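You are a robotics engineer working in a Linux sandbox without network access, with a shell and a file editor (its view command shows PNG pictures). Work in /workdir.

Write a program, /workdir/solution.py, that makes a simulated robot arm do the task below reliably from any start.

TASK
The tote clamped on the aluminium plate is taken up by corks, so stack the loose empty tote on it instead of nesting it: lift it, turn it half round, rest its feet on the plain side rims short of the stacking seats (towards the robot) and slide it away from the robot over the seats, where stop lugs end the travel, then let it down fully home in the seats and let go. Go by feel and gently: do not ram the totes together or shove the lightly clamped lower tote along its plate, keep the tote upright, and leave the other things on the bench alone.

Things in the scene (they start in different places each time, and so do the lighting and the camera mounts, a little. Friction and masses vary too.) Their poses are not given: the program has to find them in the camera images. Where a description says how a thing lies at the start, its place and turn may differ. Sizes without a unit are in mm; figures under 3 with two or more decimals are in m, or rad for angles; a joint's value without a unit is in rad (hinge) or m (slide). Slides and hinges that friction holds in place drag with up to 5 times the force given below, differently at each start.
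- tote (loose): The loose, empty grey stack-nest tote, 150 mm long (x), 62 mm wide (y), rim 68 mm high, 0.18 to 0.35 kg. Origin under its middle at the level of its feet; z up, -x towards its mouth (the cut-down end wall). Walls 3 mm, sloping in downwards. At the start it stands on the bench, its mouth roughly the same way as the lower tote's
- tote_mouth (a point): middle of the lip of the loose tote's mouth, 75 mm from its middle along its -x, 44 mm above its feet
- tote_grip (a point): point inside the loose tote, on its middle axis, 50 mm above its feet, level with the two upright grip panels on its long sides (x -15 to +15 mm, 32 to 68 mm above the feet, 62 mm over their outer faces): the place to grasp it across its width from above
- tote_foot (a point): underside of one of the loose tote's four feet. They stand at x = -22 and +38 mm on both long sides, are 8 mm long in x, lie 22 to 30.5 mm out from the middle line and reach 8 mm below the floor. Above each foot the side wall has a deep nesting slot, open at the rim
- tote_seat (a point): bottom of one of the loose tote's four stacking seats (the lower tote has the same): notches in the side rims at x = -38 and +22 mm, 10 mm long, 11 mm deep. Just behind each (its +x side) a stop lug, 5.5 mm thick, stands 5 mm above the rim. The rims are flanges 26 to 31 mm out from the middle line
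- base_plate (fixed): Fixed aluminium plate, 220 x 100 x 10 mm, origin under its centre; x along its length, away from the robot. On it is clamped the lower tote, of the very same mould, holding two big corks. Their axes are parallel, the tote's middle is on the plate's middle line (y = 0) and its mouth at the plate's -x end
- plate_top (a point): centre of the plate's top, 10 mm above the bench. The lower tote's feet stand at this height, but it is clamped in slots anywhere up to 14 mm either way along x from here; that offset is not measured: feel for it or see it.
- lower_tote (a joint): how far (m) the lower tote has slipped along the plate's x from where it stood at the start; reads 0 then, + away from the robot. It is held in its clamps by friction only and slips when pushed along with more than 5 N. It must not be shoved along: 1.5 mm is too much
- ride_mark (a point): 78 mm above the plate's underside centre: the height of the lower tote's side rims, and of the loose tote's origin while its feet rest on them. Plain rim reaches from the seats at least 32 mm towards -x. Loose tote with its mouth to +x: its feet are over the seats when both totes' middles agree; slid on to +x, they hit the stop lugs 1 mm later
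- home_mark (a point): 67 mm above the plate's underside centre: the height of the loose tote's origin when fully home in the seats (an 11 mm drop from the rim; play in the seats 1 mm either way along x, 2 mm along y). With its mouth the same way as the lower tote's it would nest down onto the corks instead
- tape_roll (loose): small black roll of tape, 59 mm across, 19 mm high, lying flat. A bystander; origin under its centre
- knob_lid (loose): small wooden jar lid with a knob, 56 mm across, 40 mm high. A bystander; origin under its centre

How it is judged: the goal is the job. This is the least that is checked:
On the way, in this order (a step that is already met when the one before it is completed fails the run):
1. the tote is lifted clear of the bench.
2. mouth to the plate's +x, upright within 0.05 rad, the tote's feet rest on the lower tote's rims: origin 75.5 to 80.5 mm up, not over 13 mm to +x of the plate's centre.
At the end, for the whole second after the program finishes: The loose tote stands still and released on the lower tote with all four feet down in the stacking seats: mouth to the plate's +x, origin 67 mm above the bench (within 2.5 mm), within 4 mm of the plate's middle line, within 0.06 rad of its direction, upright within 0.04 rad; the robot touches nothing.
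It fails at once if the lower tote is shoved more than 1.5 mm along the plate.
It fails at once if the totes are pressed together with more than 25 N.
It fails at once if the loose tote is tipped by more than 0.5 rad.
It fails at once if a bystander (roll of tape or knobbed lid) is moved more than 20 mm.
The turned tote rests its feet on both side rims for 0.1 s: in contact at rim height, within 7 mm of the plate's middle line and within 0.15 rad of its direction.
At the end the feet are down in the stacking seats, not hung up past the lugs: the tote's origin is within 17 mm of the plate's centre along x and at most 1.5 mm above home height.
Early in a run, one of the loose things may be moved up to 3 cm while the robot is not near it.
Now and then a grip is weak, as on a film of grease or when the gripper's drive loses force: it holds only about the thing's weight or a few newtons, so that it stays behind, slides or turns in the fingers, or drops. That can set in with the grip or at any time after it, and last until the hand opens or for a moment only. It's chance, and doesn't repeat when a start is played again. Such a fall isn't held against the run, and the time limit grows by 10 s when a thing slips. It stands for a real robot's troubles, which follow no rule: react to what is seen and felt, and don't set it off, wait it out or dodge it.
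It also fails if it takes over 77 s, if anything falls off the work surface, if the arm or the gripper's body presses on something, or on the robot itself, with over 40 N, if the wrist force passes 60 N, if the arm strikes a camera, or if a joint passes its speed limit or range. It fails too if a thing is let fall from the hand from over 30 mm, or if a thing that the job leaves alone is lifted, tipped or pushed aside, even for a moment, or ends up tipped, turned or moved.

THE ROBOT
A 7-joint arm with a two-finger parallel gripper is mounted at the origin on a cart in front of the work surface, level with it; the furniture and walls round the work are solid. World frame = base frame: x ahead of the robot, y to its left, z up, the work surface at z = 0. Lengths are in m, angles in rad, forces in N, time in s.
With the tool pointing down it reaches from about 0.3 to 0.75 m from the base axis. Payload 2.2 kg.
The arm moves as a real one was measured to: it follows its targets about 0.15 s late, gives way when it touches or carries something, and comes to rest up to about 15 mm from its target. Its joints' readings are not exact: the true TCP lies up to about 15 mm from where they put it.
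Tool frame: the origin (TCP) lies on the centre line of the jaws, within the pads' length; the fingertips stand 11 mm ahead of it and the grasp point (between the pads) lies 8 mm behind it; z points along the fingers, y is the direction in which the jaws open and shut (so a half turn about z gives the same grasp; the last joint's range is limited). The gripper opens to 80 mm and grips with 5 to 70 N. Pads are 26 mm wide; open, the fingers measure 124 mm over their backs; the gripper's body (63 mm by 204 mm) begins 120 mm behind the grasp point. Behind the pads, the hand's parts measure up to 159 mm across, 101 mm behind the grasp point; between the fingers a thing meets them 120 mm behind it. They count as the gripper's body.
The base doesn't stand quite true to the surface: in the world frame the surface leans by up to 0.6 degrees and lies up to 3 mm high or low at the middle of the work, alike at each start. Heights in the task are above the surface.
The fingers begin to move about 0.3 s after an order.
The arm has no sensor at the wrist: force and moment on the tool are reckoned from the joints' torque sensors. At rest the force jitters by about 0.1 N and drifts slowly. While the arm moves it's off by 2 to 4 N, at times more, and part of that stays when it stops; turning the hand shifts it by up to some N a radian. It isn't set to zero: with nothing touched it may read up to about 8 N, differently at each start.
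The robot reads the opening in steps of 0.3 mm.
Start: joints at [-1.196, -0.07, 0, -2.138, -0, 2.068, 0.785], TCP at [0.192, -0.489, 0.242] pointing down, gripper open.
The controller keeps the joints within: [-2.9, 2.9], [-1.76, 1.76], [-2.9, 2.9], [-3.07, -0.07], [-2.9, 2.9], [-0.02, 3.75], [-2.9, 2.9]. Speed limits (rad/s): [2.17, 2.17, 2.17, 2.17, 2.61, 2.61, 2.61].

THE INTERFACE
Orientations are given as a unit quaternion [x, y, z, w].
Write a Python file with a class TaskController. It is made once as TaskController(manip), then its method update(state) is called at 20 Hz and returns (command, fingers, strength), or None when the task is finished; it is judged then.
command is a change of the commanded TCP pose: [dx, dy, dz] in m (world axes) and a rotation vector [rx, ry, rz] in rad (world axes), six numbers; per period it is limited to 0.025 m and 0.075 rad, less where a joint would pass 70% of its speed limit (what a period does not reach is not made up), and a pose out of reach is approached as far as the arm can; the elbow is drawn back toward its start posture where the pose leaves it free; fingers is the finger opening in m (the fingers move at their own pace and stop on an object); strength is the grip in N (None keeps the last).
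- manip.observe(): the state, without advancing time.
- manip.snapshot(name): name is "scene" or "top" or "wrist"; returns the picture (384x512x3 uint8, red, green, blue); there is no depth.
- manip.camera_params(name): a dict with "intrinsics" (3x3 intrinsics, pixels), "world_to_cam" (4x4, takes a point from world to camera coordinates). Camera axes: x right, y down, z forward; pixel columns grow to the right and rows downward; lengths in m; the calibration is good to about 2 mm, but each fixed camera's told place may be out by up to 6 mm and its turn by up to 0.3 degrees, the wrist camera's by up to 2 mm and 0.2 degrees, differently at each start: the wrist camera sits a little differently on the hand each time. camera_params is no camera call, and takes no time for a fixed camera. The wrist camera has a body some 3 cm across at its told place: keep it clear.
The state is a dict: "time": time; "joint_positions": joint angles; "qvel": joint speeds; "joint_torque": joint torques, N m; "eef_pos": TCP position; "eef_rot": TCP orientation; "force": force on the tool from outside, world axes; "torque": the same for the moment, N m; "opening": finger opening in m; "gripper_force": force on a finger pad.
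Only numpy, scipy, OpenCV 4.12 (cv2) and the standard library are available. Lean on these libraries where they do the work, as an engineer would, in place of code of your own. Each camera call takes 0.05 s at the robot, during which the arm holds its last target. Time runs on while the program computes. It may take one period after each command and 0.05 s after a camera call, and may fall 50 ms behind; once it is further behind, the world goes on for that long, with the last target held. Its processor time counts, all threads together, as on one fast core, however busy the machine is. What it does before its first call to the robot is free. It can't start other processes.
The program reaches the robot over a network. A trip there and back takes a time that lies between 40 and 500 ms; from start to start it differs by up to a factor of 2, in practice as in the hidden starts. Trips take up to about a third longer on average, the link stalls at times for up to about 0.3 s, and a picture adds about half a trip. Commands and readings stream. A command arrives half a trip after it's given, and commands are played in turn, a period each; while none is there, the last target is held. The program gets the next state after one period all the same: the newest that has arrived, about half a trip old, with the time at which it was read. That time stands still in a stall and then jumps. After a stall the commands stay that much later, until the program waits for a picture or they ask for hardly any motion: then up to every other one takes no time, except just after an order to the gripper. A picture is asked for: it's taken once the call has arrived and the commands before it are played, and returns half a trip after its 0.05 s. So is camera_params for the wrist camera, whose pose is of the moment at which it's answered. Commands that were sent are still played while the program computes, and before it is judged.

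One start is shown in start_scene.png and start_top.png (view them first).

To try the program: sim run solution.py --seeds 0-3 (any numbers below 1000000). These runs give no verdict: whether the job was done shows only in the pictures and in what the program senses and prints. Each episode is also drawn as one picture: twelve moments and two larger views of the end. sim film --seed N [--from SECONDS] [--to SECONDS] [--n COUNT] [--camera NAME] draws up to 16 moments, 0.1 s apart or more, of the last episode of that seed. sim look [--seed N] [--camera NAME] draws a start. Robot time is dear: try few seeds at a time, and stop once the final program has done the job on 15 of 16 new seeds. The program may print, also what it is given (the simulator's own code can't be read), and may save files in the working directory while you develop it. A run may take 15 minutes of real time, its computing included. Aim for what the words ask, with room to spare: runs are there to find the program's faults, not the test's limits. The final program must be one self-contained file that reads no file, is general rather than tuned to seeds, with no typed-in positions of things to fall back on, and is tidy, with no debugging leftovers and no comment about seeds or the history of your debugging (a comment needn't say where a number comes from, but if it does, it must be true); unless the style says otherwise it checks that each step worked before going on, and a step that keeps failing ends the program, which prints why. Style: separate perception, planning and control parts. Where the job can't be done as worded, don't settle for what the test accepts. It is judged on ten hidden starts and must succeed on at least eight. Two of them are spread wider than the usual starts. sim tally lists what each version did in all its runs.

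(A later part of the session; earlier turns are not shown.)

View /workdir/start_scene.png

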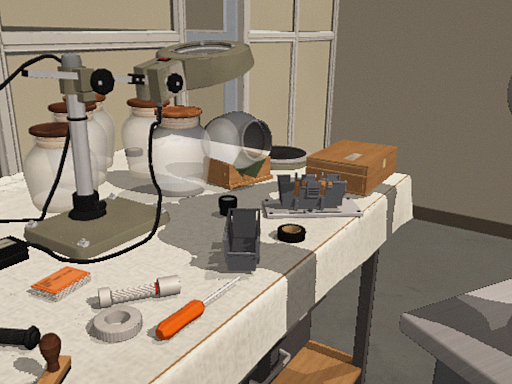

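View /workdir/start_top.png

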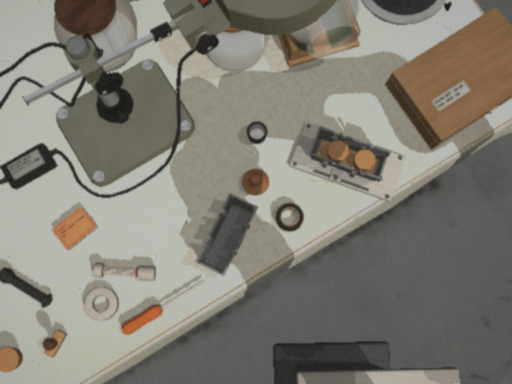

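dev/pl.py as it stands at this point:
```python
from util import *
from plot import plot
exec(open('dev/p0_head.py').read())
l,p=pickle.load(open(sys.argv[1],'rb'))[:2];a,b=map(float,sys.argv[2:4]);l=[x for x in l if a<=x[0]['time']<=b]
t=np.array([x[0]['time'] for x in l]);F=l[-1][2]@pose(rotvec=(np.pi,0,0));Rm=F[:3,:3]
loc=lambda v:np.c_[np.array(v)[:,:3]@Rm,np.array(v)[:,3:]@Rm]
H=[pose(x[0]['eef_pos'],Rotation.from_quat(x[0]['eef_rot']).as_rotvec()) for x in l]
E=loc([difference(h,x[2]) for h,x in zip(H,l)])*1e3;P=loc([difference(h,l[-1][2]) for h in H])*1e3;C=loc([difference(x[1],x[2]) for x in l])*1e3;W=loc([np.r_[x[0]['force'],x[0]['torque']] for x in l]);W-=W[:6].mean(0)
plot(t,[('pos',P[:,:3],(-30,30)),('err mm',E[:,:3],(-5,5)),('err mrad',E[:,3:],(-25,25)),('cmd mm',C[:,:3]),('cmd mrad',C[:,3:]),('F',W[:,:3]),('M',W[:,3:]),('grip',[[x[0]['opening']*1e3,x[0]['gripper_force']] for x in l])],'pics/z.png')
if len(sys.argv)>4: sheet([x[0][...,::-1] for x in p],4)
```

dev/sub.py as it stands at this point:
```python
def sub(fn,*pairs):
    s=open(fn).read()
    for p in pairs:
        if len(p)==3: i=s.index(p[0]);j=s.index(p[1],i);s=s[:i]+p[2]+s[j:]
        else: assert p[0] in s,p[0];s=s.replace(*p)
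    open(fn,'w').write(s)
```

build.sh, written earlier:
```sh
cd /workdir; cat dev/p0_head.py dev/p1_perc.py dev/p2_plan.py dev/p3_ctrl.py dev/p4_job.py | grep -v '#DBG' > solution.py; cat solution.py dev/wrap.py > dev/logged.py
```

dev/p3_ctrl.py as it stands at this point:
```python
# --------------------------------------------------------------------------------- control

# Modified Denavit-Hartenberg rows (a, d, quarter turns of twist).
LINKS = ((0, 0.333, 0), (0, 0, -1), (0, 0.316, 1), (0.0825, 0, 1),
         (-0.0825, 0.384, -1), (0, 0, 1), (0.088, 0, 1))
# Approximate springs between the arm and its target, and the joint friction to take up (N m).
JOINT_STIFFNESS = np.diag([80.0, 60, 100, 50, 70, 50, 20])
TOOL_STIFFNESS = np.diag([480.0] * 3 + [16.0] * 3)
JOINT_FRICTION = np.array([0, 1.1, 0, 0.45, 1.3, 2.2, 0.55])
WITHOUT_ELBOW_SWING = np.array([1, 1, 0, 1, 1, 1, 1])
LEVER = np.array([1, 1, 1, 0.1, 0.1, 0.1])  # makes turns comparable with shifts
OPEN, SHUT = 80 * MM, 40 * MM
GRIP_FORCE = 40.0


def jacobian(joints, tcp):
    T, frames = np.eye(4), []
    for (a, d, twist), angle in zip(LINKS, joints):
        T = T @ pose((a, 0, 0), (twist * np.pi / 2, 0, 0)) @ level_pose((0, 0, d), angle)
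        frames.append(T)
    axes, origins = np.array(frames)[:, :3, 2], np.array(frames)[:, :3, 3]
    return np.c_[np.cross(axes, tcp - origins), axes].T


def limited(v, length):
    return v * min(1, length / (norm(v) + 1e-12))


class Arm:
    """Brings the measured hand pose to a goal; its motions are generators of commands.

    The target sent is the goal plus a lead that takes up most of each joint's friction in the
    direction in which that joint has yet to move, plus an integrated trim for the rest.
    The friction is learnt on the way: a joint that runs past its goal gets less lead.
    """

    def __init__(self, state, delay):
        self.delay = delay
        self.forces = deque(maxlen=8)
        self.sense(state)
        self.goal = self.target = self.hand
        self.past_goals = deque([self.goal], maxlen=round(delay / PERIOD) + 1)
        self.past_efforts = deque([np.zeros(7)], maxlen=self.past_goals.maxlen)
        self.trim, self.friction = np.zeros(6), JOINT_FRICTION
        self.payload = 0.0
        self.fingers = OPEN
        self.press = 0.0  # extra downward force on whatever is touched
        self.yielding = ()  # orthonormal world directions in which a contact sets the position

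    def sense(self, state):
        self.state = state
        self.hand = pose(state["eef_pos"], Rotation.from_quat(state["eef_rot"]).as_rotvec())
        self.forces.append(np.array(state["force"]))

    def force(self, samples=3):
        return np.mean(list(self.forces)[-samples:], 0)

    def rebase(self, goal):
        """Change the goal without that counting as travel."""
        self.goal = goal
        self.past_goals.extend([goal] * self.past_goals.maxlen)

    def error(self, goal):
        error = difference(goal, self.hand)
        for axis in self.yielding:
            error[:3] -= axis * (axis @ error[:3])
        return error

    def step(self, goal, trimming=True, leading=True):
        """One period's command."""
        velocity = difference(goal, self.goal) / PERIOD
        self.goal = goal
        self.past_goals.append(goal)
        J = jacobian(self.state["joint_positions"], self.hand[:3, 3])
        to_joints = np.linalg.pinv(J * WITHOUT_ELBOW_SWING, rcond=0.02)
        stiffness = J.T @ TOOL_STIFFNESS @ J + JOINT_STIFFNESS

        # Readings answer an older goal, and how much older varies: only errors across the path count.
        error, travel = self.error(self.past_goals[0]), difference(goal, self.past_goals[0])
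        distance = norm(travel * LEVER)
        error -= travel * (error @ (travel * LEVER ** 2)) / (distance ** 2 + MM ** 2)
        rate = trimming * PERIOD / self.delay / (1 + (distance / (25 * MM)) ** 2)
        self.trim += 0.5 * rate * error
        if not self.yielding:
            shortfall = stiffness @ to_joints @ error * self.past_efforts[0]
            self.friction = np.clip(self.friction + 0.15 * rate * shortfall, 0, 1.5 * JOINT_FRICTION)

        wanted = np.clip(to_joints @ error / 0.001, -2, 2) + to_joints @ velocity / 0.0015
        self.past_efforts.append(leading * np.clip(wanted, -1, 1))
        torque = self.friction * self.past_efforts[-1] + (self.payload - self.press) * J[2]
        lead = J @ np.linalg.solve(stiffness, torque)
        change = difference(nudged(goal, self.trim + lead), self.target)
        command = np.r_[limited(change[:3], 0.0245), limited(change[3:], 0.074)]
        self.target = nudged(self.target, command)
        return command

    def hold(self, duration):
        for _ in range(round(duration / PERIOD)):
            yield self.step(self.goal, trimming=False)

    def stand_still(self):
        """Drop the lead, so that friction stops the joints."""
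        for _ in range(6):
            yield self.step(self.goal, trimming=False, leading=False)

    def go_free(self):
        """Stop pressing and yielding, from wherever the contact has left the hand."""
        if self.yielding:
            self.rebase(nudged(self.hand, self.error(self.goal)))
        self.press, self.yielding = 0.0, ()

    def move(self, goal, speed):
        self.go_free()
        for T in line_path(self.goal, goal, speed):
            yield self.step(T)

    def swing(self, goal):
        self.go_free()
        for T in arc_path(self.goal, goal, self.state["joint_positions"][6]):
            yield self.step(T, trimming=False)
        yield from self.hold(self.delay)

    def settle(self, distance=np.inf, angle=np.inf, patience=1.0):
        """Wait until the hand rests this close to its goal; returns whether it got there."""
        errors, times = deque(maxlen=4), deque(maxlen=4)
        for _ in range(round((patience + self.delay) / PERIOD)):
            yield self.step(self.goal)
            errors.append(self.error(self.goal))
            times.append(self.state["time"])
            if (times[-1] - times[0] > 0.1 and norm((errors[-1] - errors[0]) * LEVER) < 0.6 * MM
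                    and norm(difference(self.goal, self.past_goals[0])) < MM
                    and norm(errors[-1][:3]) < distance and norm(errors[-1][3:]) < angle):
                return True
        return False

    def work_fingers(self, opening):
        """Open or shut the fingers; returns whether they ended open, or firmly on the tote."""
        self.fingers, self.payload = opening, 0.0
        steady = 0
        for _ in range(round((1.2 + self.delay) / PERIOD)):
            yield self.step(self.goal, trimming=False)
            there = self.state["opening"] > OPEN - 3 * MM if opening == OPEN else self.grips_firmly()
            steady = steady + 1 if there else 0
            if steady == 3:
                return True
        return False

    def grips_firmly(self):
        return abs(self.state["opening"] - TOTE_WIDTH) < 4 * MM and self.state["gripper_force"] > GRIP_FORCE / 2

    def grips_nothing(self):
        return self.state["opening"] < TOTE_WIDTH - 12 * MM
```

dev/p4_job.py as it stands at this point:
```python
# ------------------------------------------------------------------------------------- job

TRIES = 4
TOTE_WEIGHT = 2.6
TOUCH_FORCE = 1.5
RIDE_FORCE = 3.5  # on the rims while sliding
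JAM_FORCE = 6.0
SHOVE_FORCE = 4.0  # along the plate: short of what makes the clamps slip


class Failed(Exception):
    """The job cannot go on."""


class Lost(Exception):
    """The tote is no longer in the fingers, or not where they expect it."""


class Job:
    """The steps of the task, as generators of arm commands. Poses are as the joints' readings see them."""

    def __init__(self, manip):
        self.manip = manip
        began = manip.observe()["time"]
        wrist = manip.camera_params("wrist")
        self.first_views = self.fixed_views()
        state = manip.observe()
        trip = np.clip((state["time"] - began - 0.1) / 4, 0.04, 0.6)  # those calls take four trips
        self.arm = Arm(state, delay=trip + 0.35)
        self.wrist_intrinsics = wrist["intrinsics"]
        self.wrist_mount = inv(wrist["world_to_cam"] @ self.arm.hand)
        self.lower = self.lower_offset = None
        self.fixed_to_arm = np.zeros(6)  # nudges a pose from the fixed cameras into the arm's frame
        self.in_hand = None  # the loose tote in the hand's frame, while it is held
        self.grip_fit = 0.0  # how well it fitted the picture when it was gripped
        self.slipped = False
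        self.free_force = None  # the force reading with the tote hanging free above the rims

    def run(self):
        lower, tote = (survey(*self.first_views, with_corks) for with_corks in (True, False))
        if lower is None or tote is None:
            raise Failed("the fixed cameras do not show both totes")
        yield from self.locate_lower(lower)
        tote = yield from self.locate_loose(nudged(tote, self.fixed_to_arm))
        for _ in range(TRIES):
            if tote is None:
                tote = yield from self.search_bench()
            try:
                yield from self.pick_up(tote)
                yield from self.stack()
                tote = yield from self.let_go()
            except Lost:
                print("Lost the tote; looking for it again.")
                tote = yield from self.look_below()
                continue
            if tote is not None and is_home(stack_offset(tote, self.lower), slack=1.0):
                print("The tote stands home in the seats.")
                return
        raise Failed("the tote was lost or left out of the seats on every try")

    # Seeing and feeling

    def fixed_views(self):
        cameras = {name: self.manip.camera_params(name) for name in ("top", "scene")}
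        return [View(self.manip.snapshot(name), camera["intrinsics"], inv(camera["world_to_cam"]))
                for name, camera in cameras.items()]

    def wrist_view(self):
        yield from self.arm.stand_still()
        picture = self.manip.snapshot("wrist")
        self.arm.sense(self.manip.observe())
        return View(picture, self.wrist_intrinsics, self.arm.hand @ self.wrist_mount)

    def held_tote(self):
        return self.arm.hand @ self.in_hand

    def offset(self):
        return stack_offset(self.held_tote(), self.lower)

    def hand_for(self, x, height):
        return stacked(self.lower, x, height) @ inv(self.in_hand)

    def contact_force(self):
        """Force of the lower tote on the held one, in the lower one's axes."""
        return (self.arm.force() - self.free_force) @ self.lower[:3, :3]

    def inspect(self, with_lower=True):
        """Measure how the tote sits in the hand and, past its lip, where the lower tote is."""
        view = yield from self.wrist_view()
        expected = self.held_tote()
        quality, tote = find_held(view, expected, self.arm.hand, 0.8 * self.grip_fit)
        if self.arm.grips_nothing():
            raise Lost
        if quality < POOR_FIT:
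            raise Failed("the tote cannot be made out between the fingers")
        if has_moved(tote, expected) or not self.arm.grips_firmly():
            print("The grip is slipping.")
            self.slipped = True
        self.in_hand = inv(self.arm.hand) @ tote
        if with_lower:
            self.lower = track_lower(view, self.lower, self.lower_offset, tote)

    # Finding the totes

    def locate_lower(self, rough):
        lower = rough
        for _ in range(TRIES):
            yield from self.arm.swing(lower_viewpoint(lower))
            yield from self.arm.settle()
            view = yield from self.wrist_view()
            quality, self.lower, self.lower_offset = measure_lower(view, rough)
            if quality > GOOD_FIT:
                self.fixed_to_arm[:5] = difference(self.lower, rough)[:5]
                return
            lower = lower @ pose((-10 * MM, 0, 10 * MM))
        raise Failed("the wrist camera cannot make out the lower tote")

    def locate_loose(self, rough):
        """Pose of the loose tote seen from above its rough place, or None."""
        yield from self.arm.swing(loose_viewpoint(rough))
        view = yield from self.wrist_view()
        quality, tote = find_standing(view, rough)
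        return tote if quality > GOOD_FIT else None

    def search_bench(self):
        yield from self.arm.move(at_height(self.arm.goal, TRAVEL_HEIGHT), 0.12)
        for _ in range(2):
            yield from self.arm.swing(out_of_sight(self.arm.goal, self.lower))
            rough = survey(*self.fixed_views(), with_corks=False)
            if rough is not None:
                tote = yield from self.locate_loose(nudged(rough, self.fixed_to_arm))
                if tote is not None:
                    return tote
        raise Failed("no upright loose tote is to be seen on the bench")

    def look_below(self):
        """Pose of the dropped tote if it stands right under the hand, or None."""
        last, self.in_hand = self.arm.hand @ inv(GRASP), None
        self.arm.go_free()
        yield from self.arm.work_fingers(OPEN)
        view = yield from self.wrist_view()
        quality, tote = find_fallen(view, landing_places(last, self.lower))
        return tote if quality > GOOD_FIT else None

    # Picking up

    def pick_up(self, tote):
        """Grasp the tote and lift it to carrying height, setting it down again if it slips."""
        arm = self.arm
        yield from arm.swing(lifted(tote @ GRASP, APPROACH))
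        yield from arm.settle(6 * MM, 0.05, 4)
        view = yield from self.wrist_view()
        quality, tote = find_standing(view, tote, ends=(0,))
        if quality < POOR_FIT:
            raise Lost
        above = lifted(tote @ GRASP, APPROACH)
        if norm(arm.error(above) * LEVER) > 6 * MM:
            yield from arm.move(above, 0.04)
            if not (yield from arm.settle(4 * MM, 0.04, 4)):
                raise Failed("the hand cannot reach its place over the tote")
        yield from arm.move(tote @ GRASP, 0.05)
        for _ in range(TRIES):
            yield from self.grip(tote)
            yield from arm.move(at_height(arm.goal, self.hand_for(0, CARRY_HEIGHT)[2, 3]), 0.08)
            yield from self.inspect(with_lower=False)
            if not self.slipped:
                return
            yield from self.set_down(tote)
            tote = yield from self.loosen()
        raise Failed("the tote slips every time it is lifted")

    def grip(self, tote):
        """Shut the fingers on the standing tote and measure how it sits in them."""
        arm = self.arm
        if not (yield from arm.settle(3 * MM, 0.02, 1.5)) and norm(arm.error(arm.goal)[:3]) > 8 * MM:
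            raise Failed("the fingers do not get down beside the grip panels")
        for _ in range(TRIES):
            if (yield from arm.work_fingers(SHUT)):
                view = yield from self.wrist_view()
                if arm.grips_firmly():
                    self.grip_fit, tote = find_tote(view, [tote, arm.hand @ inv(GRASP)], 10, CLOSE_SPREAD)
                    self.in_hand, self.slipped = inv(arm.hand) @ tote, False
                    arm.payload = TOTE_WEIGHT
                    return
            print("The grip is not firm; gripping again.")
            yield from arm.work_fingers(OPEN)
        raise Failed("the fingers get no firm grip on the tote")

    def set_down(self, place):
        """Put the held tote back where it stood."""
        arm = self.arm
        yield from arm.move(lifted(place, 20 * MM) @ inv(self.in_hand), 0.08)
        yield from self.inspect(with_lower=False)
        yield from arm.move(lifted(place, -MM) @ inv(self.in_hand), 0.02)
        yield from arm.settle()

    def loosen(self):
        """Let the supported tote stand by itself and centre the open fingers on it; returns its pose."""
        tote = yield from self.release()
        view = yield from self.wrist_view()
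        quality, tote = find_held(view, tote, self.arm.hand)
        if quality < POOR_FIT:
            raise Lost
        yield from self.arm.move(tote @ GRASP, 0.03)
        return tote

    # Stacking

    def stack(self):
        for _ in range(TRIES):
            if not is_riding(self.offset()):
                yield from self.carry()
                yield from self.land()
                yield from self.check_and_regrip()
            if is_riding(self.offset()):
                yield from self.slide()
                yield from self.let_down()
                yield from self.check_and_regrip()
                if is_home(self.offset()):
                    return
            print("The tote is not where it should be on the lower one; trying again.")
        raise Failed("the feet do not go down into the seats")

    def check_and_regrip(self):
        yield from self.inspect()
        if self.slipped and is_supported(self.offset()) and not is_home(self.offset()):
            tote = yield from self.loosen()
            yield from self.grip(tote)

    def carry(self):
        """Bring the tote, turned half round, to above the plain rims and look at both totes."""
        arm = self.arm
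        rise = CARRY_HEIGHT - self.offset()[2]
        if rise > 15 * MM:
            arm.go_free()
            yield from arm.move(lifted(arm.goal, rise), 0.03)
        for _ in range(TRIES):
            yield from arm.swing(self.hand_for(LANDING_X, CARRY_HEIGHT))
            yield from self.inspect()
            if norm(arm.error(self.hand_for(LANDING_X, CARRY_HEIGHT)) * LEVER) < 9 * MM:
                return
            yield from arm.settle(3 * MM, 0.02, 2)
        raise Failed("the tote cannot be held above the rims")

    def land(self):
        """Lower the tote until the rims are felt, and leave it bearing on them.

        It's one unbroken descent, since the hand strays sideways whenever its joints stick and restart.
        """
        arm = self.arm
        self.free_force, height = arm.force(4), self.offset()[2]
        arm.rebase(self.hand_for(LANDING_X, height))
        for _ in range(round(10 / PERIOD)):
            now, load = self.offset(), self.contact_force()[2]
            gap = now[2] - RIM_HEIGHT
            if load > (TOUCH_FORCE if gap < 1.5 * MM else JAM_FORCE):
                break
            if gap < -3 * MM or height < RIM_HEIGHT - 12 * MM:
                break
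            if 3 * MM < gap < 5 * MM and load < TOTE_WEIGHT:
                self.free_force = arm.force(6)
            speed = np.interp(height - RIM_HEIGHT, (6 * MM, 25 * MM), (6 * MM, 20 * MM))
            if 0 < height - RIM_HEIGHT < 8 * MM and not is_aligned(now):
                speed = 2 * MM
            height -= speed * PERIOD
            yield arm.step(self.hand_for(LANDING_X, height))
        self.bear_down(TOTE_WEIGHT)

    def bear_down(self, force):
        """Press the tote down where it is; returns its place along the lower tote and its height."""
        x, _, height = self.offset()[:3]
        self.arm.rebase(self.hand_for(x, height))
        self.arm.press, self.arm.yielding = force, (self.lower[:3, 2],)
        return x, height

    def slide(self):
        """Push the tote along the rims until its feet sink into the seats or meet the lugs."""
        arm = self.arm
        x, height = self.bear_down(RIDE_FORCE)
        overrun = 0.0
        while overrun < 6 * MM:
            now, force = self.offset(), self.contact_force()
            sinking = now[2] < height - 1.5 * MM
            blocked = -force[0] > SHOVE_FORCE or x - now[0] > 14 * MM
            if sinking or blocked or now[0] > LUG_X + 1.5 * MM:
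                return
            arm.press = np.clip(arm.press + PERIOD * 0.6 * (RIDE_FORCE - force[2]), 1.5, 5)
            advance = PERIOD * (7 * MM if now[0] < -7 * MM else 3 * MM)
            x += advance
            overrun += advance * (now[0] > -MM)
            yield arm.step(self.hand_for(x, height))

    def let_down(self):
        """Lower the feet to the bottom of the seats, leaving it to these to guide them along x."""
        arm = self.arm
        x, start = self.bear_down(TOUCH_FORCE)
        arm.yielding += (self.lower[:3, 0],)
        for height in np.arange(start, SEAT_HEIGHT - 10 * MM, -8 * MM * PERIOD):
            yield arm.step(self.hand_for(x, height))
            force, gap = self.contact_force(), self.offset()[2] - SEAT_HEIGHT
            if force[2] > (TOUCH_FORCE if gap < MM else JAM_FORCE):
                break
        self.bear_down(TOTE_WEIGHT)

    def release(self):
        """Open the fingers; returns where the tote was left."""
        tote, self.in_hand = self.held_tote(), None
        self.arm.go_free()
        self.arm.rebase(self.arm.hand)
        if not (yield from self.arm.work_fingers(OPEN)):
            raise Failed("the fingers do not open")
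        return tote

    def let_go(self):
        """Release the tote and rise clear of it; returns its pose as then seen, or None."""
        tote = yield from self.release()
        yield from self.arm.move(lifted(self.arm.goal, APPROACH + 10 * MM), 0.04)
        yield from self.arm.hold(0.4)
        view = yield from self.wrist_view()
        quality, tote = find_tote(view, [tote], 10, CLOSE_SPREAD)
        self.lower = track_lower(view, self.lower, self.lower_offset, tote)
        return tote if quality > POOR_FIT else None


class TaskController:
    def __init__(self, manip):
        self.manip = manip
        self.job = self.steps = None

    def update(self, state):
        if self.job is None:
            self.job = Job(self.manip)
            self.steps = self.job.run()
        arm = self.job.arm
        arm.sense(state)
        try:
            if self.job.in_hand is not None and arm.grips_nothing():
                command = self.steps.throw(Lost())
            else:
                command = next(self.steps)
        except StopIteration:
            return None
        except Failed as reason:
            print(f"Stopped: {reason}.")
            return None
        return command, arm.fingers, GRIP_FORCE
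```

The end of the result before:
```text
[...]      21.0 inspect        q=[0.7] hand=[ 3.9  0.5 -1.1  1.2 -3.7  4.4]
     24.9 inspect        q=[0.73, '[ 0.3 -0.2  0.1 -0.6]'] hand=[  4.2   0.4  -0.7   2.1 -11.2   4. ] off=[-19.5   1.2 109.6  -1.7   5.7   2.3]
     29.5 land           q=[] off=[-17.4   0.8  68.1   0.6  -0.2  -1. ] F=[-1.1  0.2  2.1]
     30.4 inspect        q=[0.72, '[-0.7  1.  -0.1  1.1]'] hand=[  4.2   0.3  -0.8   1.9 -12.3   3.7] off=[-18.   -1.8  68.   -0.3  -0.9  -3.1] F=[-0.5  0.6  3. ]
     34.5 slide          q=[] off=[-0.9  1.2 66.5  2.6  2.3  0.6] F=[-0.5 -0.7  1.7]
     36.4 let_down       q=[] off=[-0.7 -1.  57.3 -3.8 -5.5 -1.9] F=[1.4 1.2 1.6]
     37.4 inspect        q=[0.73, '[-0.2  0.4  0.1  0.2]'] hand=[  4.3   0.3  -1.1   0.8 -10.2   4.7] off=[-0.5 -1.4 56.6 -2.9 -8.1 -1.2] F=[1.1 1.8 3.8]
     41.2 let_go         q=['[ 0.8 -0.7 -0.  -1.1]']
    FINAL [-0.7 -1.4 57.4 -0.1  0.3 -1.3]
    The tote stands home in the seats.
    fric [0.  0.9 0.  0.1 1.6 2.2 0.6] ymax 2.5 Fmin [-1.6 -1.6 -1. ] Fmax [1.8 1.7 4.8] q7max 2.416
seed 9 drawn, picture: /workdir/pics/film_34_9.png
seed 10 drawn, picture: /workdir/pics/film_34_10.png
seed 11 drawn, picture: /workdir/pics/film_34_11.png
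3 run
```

```bash
cd /workdir; python3 dev/pl.py data/r75736.pkl 23.5 41; cp pics/z.png pics/y.png; python3 dev/pl.py data/r60127.pkl 24.5 41; python3 -c "
import cv2,numpy as np
a,b=cv2.imread('pics/y.png'),cv2.imread('pics/z.png');cv2.imwrite('pics/z.png',np.vstack([a[170:1020],b[170:1020]]))"
```

View /workdir/pics/z.png

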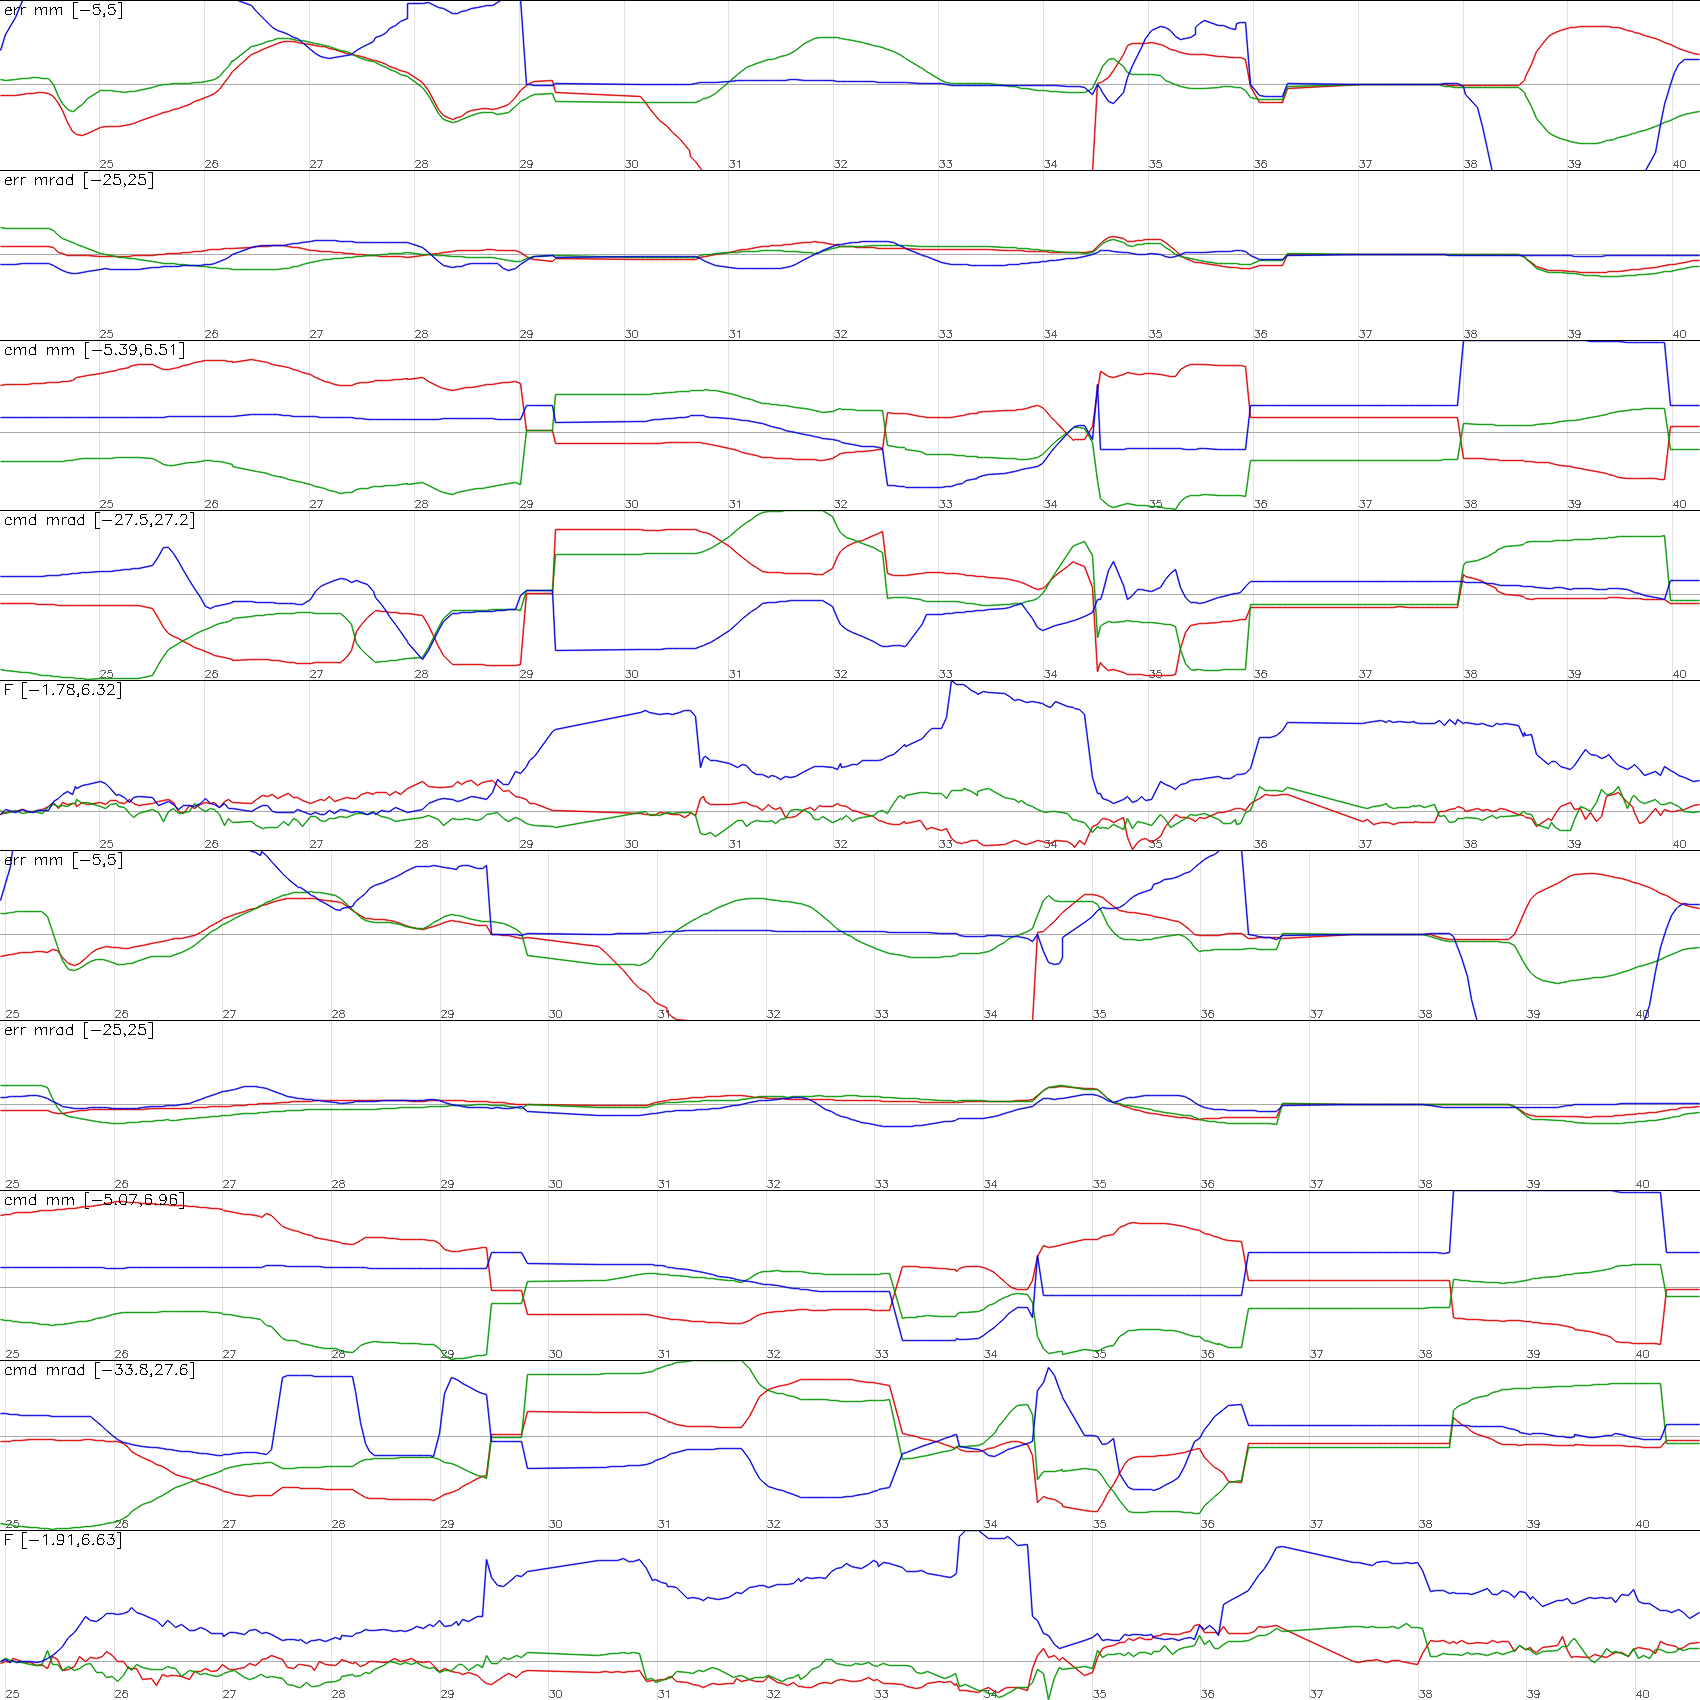

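```bash
cd /workdir; PYTHONPATH=dev python3 - <<'E'
from sub import sub
sub('dev/p3_ctrl.py',("[0, 1.1, 0, 0.45, 1.3, 2.2, 0.55]","[0, 1.15, 0, 0.8, 1.25, 2.1, 0.52]"),("shortfall, 0, 1.5 * JOINT_FRICTION)","shortfall,\n                                    0.75 * JOINT_FRICTION, 1.25 * JOINT_FRICTION)"))
sub('dev/p4_job.py',("(7 * MM if now[0] < -7 * MM else 3 * MM)","(5 * MM if now[0] < -6 * MM and abs(now[1]) < 1.5 * MM else 3 * MM)"),
("            yield arm.step(self.hand_for(LANDING_X, height))\n","            yield arm.step(self.hand_for(LANDING_X, height))\n        self.descent_trim = arm.trim.copy()\n"),
("        arm.yielding += (self.lower[:3, 0],)\n","        arm.yielding += (self.lower[:3, 0],)\n        arm.trim = self.descent_trim.copy()\n"),
("above the rims\n\n    def run","above the rims\n        self.descent_trim = None  # the arm's trim that kept the way down straight\n\n    def run"))
E
cat > dev/inject.py <<'E'

_up3=TaskController.update;_I=dict(n=0)
def _inj(s,st):
    j=s.job
    if _I['n'] and _I['n']<_N+14 and _N>8: st=dict(st,opening=.04 if _I['n']>12 else .06)
    r=_up3(s,st)
    if r is None: return r
    if _I['n']==0 and j and j.in_hand is not None and _WHEN(j.offset()): _I['n']=1;print('INJECT',st['time'],j.offset()*1e3)
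    if _I['n']:
        _I['n']+=1
        if _I['n']<_N+2: return r[0],_W,r[2]
    return r
TaskController.update=_inj
E
sh dev/build.sh
mk(){ cat dev/logged.py dev/inject.py > dev/inj$1.py; echo "_WHEN=lambda o:$2; _N=$3; _W=$4" >> dev/inj$1.py; }
mk A "o[2]>.09 and norm(o[:2])<.24" 12 .07; mk B "o[2]<.095 and norm(o[:2])<.03" 12 .07; mk C "o[2]>.09 and norm(o[:2])<.2" 2 .0625
sim run dev/injA.py --seeds 13; sim run dev/injB.py --seeds 12; sim run dev/injC.py --seeds 14
```

```text
seed 13: ran (47.19 s, 2.73 s of it while the program computed)
  peaks (forces smoothed over 0.04 s; joint_speed as a share of its limit): {'wrist_N': 3.92, 'joint_speed': 0.43}
  printed:
      8.3 locate_lower   q=[0.7]
       lower [  9.1  -8.4   8.3  -8.6 -33.4   0. ] -11.4 delay 0.75 id 88178
     14.0 locate_loose   q=[0.74]
     22.9 grip           q=[0.62] hand=[-0.8  0.9  0.4  3.2  1.  -1.5]
     25.5 inspect        q=[0.53] hand=[-0.7  0.9  0.3  2.8  1.1 -1. ]
    INJECT 27.825 [ 120.3  201.3  109.3    1.5  -20.5 2397.7]
    Lost the tote; looking for it again.
     30.7 look_below     q=[0.16, 0.19]
     37.9 locate_loose   q=[0.23]
     44.6 locate_loose   q=[0.23]
    Stopped: no upright loose tote is to be seen on the bench.
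    fric [0.  1.  0.  0.8 1.6 2.2 0.5] ymax 0.0 Fmin [0 0 0] Fmax [0 0 0] q7max 2.873
seed 13 drawn, picture: /workdir/pics/film_35_13.png
1 run
seed 12: ran (50.84 s, 1.07 s of it while the program computed)
  peaks (forces smoothed over 0.04 s; joint_speed as a share of its limit): {'wrist_N': 5.85, 'joint_speed': 0.6}
  printed:
      6.2 locate_lower   q=[0.76]
       lower [ 13.6  -7.5   8.   -3.8 -28.5   0. ] -4.0 delay 0.55 id 95550
      9.3 locate_loose   q=[0.75]
     16.3 grip           q=[0.74] hand=[ 3.8 -0.5 -1.1 -2.2 -4.3  3.7]
     18.6 inspect        q=[0.7] hand=[ 3.8 -0.5 -1.4 -1.  -2.8  3.4]
     21.6 inspect        q=[0.64, '[0.2 1.3 0.2 0.4]'] hand=[ 3.9 -0.7 -1.2 -2.3 -3.2  3.2] off=[-18.6   1.  109.    3.5  -1.1  -0.1]
    INJECT 22.65 [-18.9   0.6  94.3   0.8  -2.7  -0.5]
    Lost the tote; looking for it again.
     24.8 look_below     q=[0.65, 0.65, 0.65]
     30.5 grip           q=[0.71] hand=[ 2.5 -0.6 -3.1 -0.8  5.1 -1.5] off=[-18.7   0.   68.1  -0.1  -1.8   1.2] F=[-0.6 -0.6  8.4]
     31.8 inspect        q=[0.68] hand=[ 2.6 -0.6 -2.9 -1.2  2.8 -1.4] off=[-19.9   0.5 109.4   4.5   3.4  -1. ] F=[-0.6 -0.8  0.9]
     33.6 inspect        q=[0.66, '[-0.2 -0.9 -0.4 -1.4]'] hand=[ 2.6 -0.6 -2.9 -1.2  2.2 -1.4] off=[-16.4   0.7 109.8   1.3   1.6   1.2] F=[-1.5 -1.1 -0.1]
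     37.4 land           q=[] off=[-18.3  -0.3  69.   -0.6   0.3  -0.4] F=[-0.5 -0.2  2. ]
     38.2 inspect        q=[0.66, '[-0.3  1.   0.3  1.3]'] hand=[ 2.5 -0.6 -3.1 -0.7  4.8 -1.5] off=[-18.4  -0.6  68.4  -1.2  -2.4  -0.6] F=[-0.6 -0.6  3.2]
     43.3 slide          q=[] off=[-0.4  2.1 66.4  1.6 -0.1  6.6] F=[-1.2  1.2 -1. ]
     44.7 let_down       q=[] off=[ 1.2  1.3 57.2  0.1  0.5  0.7] F=[-1.   1.3  1.6]
     45.4 inspect        q=[0.68, '[-0.1  0.2 -0.3  0.3]'] hand=[ 2.5 -0.6 -3.  -0.8  4.5 -1.5] off=[ 1.1  1.  57.6  0.1  0.6  0.1] F=[-0.6  1.8  2.2]
     49.0 let_go         q=['[ 0.7 -0.6  0.  -1. ]']
    FINAL [ 1.2  1.  58.4  0.6  7.8  0.1]
    The tote stands home in the seats.
    fric [0.  1.1 0.  0.6 1.6 2.3 0.6] ymax 2.7 Fmin [-2.1 -1.2 -1.2] Fmax [1.2 2.1 8.4] q7max 1.834
seed 12 drawn, picture: /workdir/pics/film_36_12.png
1 run
seed 14: ran (54.33 s, 1.12 s of it while the program computed)
  peaks (forces smoothed over 0.04 s; joint_speed as a share of its limit): {'wrist_N': 5.84, 'joint_speed': 0.23}
  printed:
      7.7 locate_lower   q=[0.66]
       lower [ 12.1 -16.2   7.8  -7.9 -28.8   0. ] 4.2 delay 0.69 id 48404
     10.8 locate_loose   q=[0.64]
     18.7 grip           q=[0.69] hand=[-1.3 -0.2  1.9 -4.   8.7 -1. ]
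     21.1 inspect        q=[0.6] hand=[-1.3 -0.2  2.  -4.5  8.8 -1.7]
    INJECT 22.3833 [151.9 125.4 111.8  -8.   -1.2 453.9]
    The grip is slipping.
     24.2 inspect        q=[0.57, '[0.3 1.8 0.5 1.7]'] hand=[ -1.5   0.1 -11.6   1.3  13.7   0.8] off=[-17.8   1.7  95.7  -1.2 -10.8   0.5]
     29.2 inspect        q=[0.56, '[ 0.2  0.1  0.3 -0.6]'] hand=[ -1.5   0.1 -11.6   1.4  13.3   0.9] off=[-19.    0.2 107.9   1.   -1.1  -1.1]
     33.6 land           q=[] off=[-17.5  -0.1  67.6  -1.7   0.4   0.9] F=[-0.7 -0.1  1.6]
     34.6 inspect        q=[0.57, '[-0.5 -0.1 -0.1  0.4]'] hand=[ -1.5   0.  -11.5   0.9  13.1   1. ] off=[-17.   -0.6  67.8  -2.3   1.7   2.7] F=[-0.9  0.1  2.9]
     37.0 loosen         q=[0.61]
     40.7 grip           q=[] hand=[-0.9 -0.1  0.6 -2.1  3.3 -0.3] off=[-15.7  -0.4  67.8   1.9  -0.3   5. ] F=[-0.9 -1.1 -0.3]
     45.5 slide          q=[] off=[-0.   0.3 65.3  2.5  0.6 -1.3] F=[-0.5 -0.1 -0.7]
     47.2 let_down       q=[] off=[-0.1  0.6 56.7 -0.8  1.2  0.7] F=[-0.3  0.7  1.6]
     48.2 inspect        q=[0.54, '[-0.4  0.6  0.   0.1]'] hand=[-1.  -0.2  0.6 -2.5  4.5 -0.7] off=[-0.3 -0.2 56.6 -1.1 -0.4  0.2] F=[-0.6  1.   3.6]
     52.2 let_go         q=['[ 0.6 -0.6  0.  -1.2]']
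    FINAL [-0.2 -0.3 56.9 -0.5 -1.7  1. ]
    The tote stands home in the seats.
    fric [0.  1.1 0.  0.6 1.4 2.2 0.5] ymax 1.9 Fmin [-2.4 -1.4 -0.8] Fmax [1.4 1.  3.9] q7max 0.785
seed 14 drawn, picture: /workdir/pics/film_37_14.png
1 run
```

View /workdir/pics/film_35_13.png

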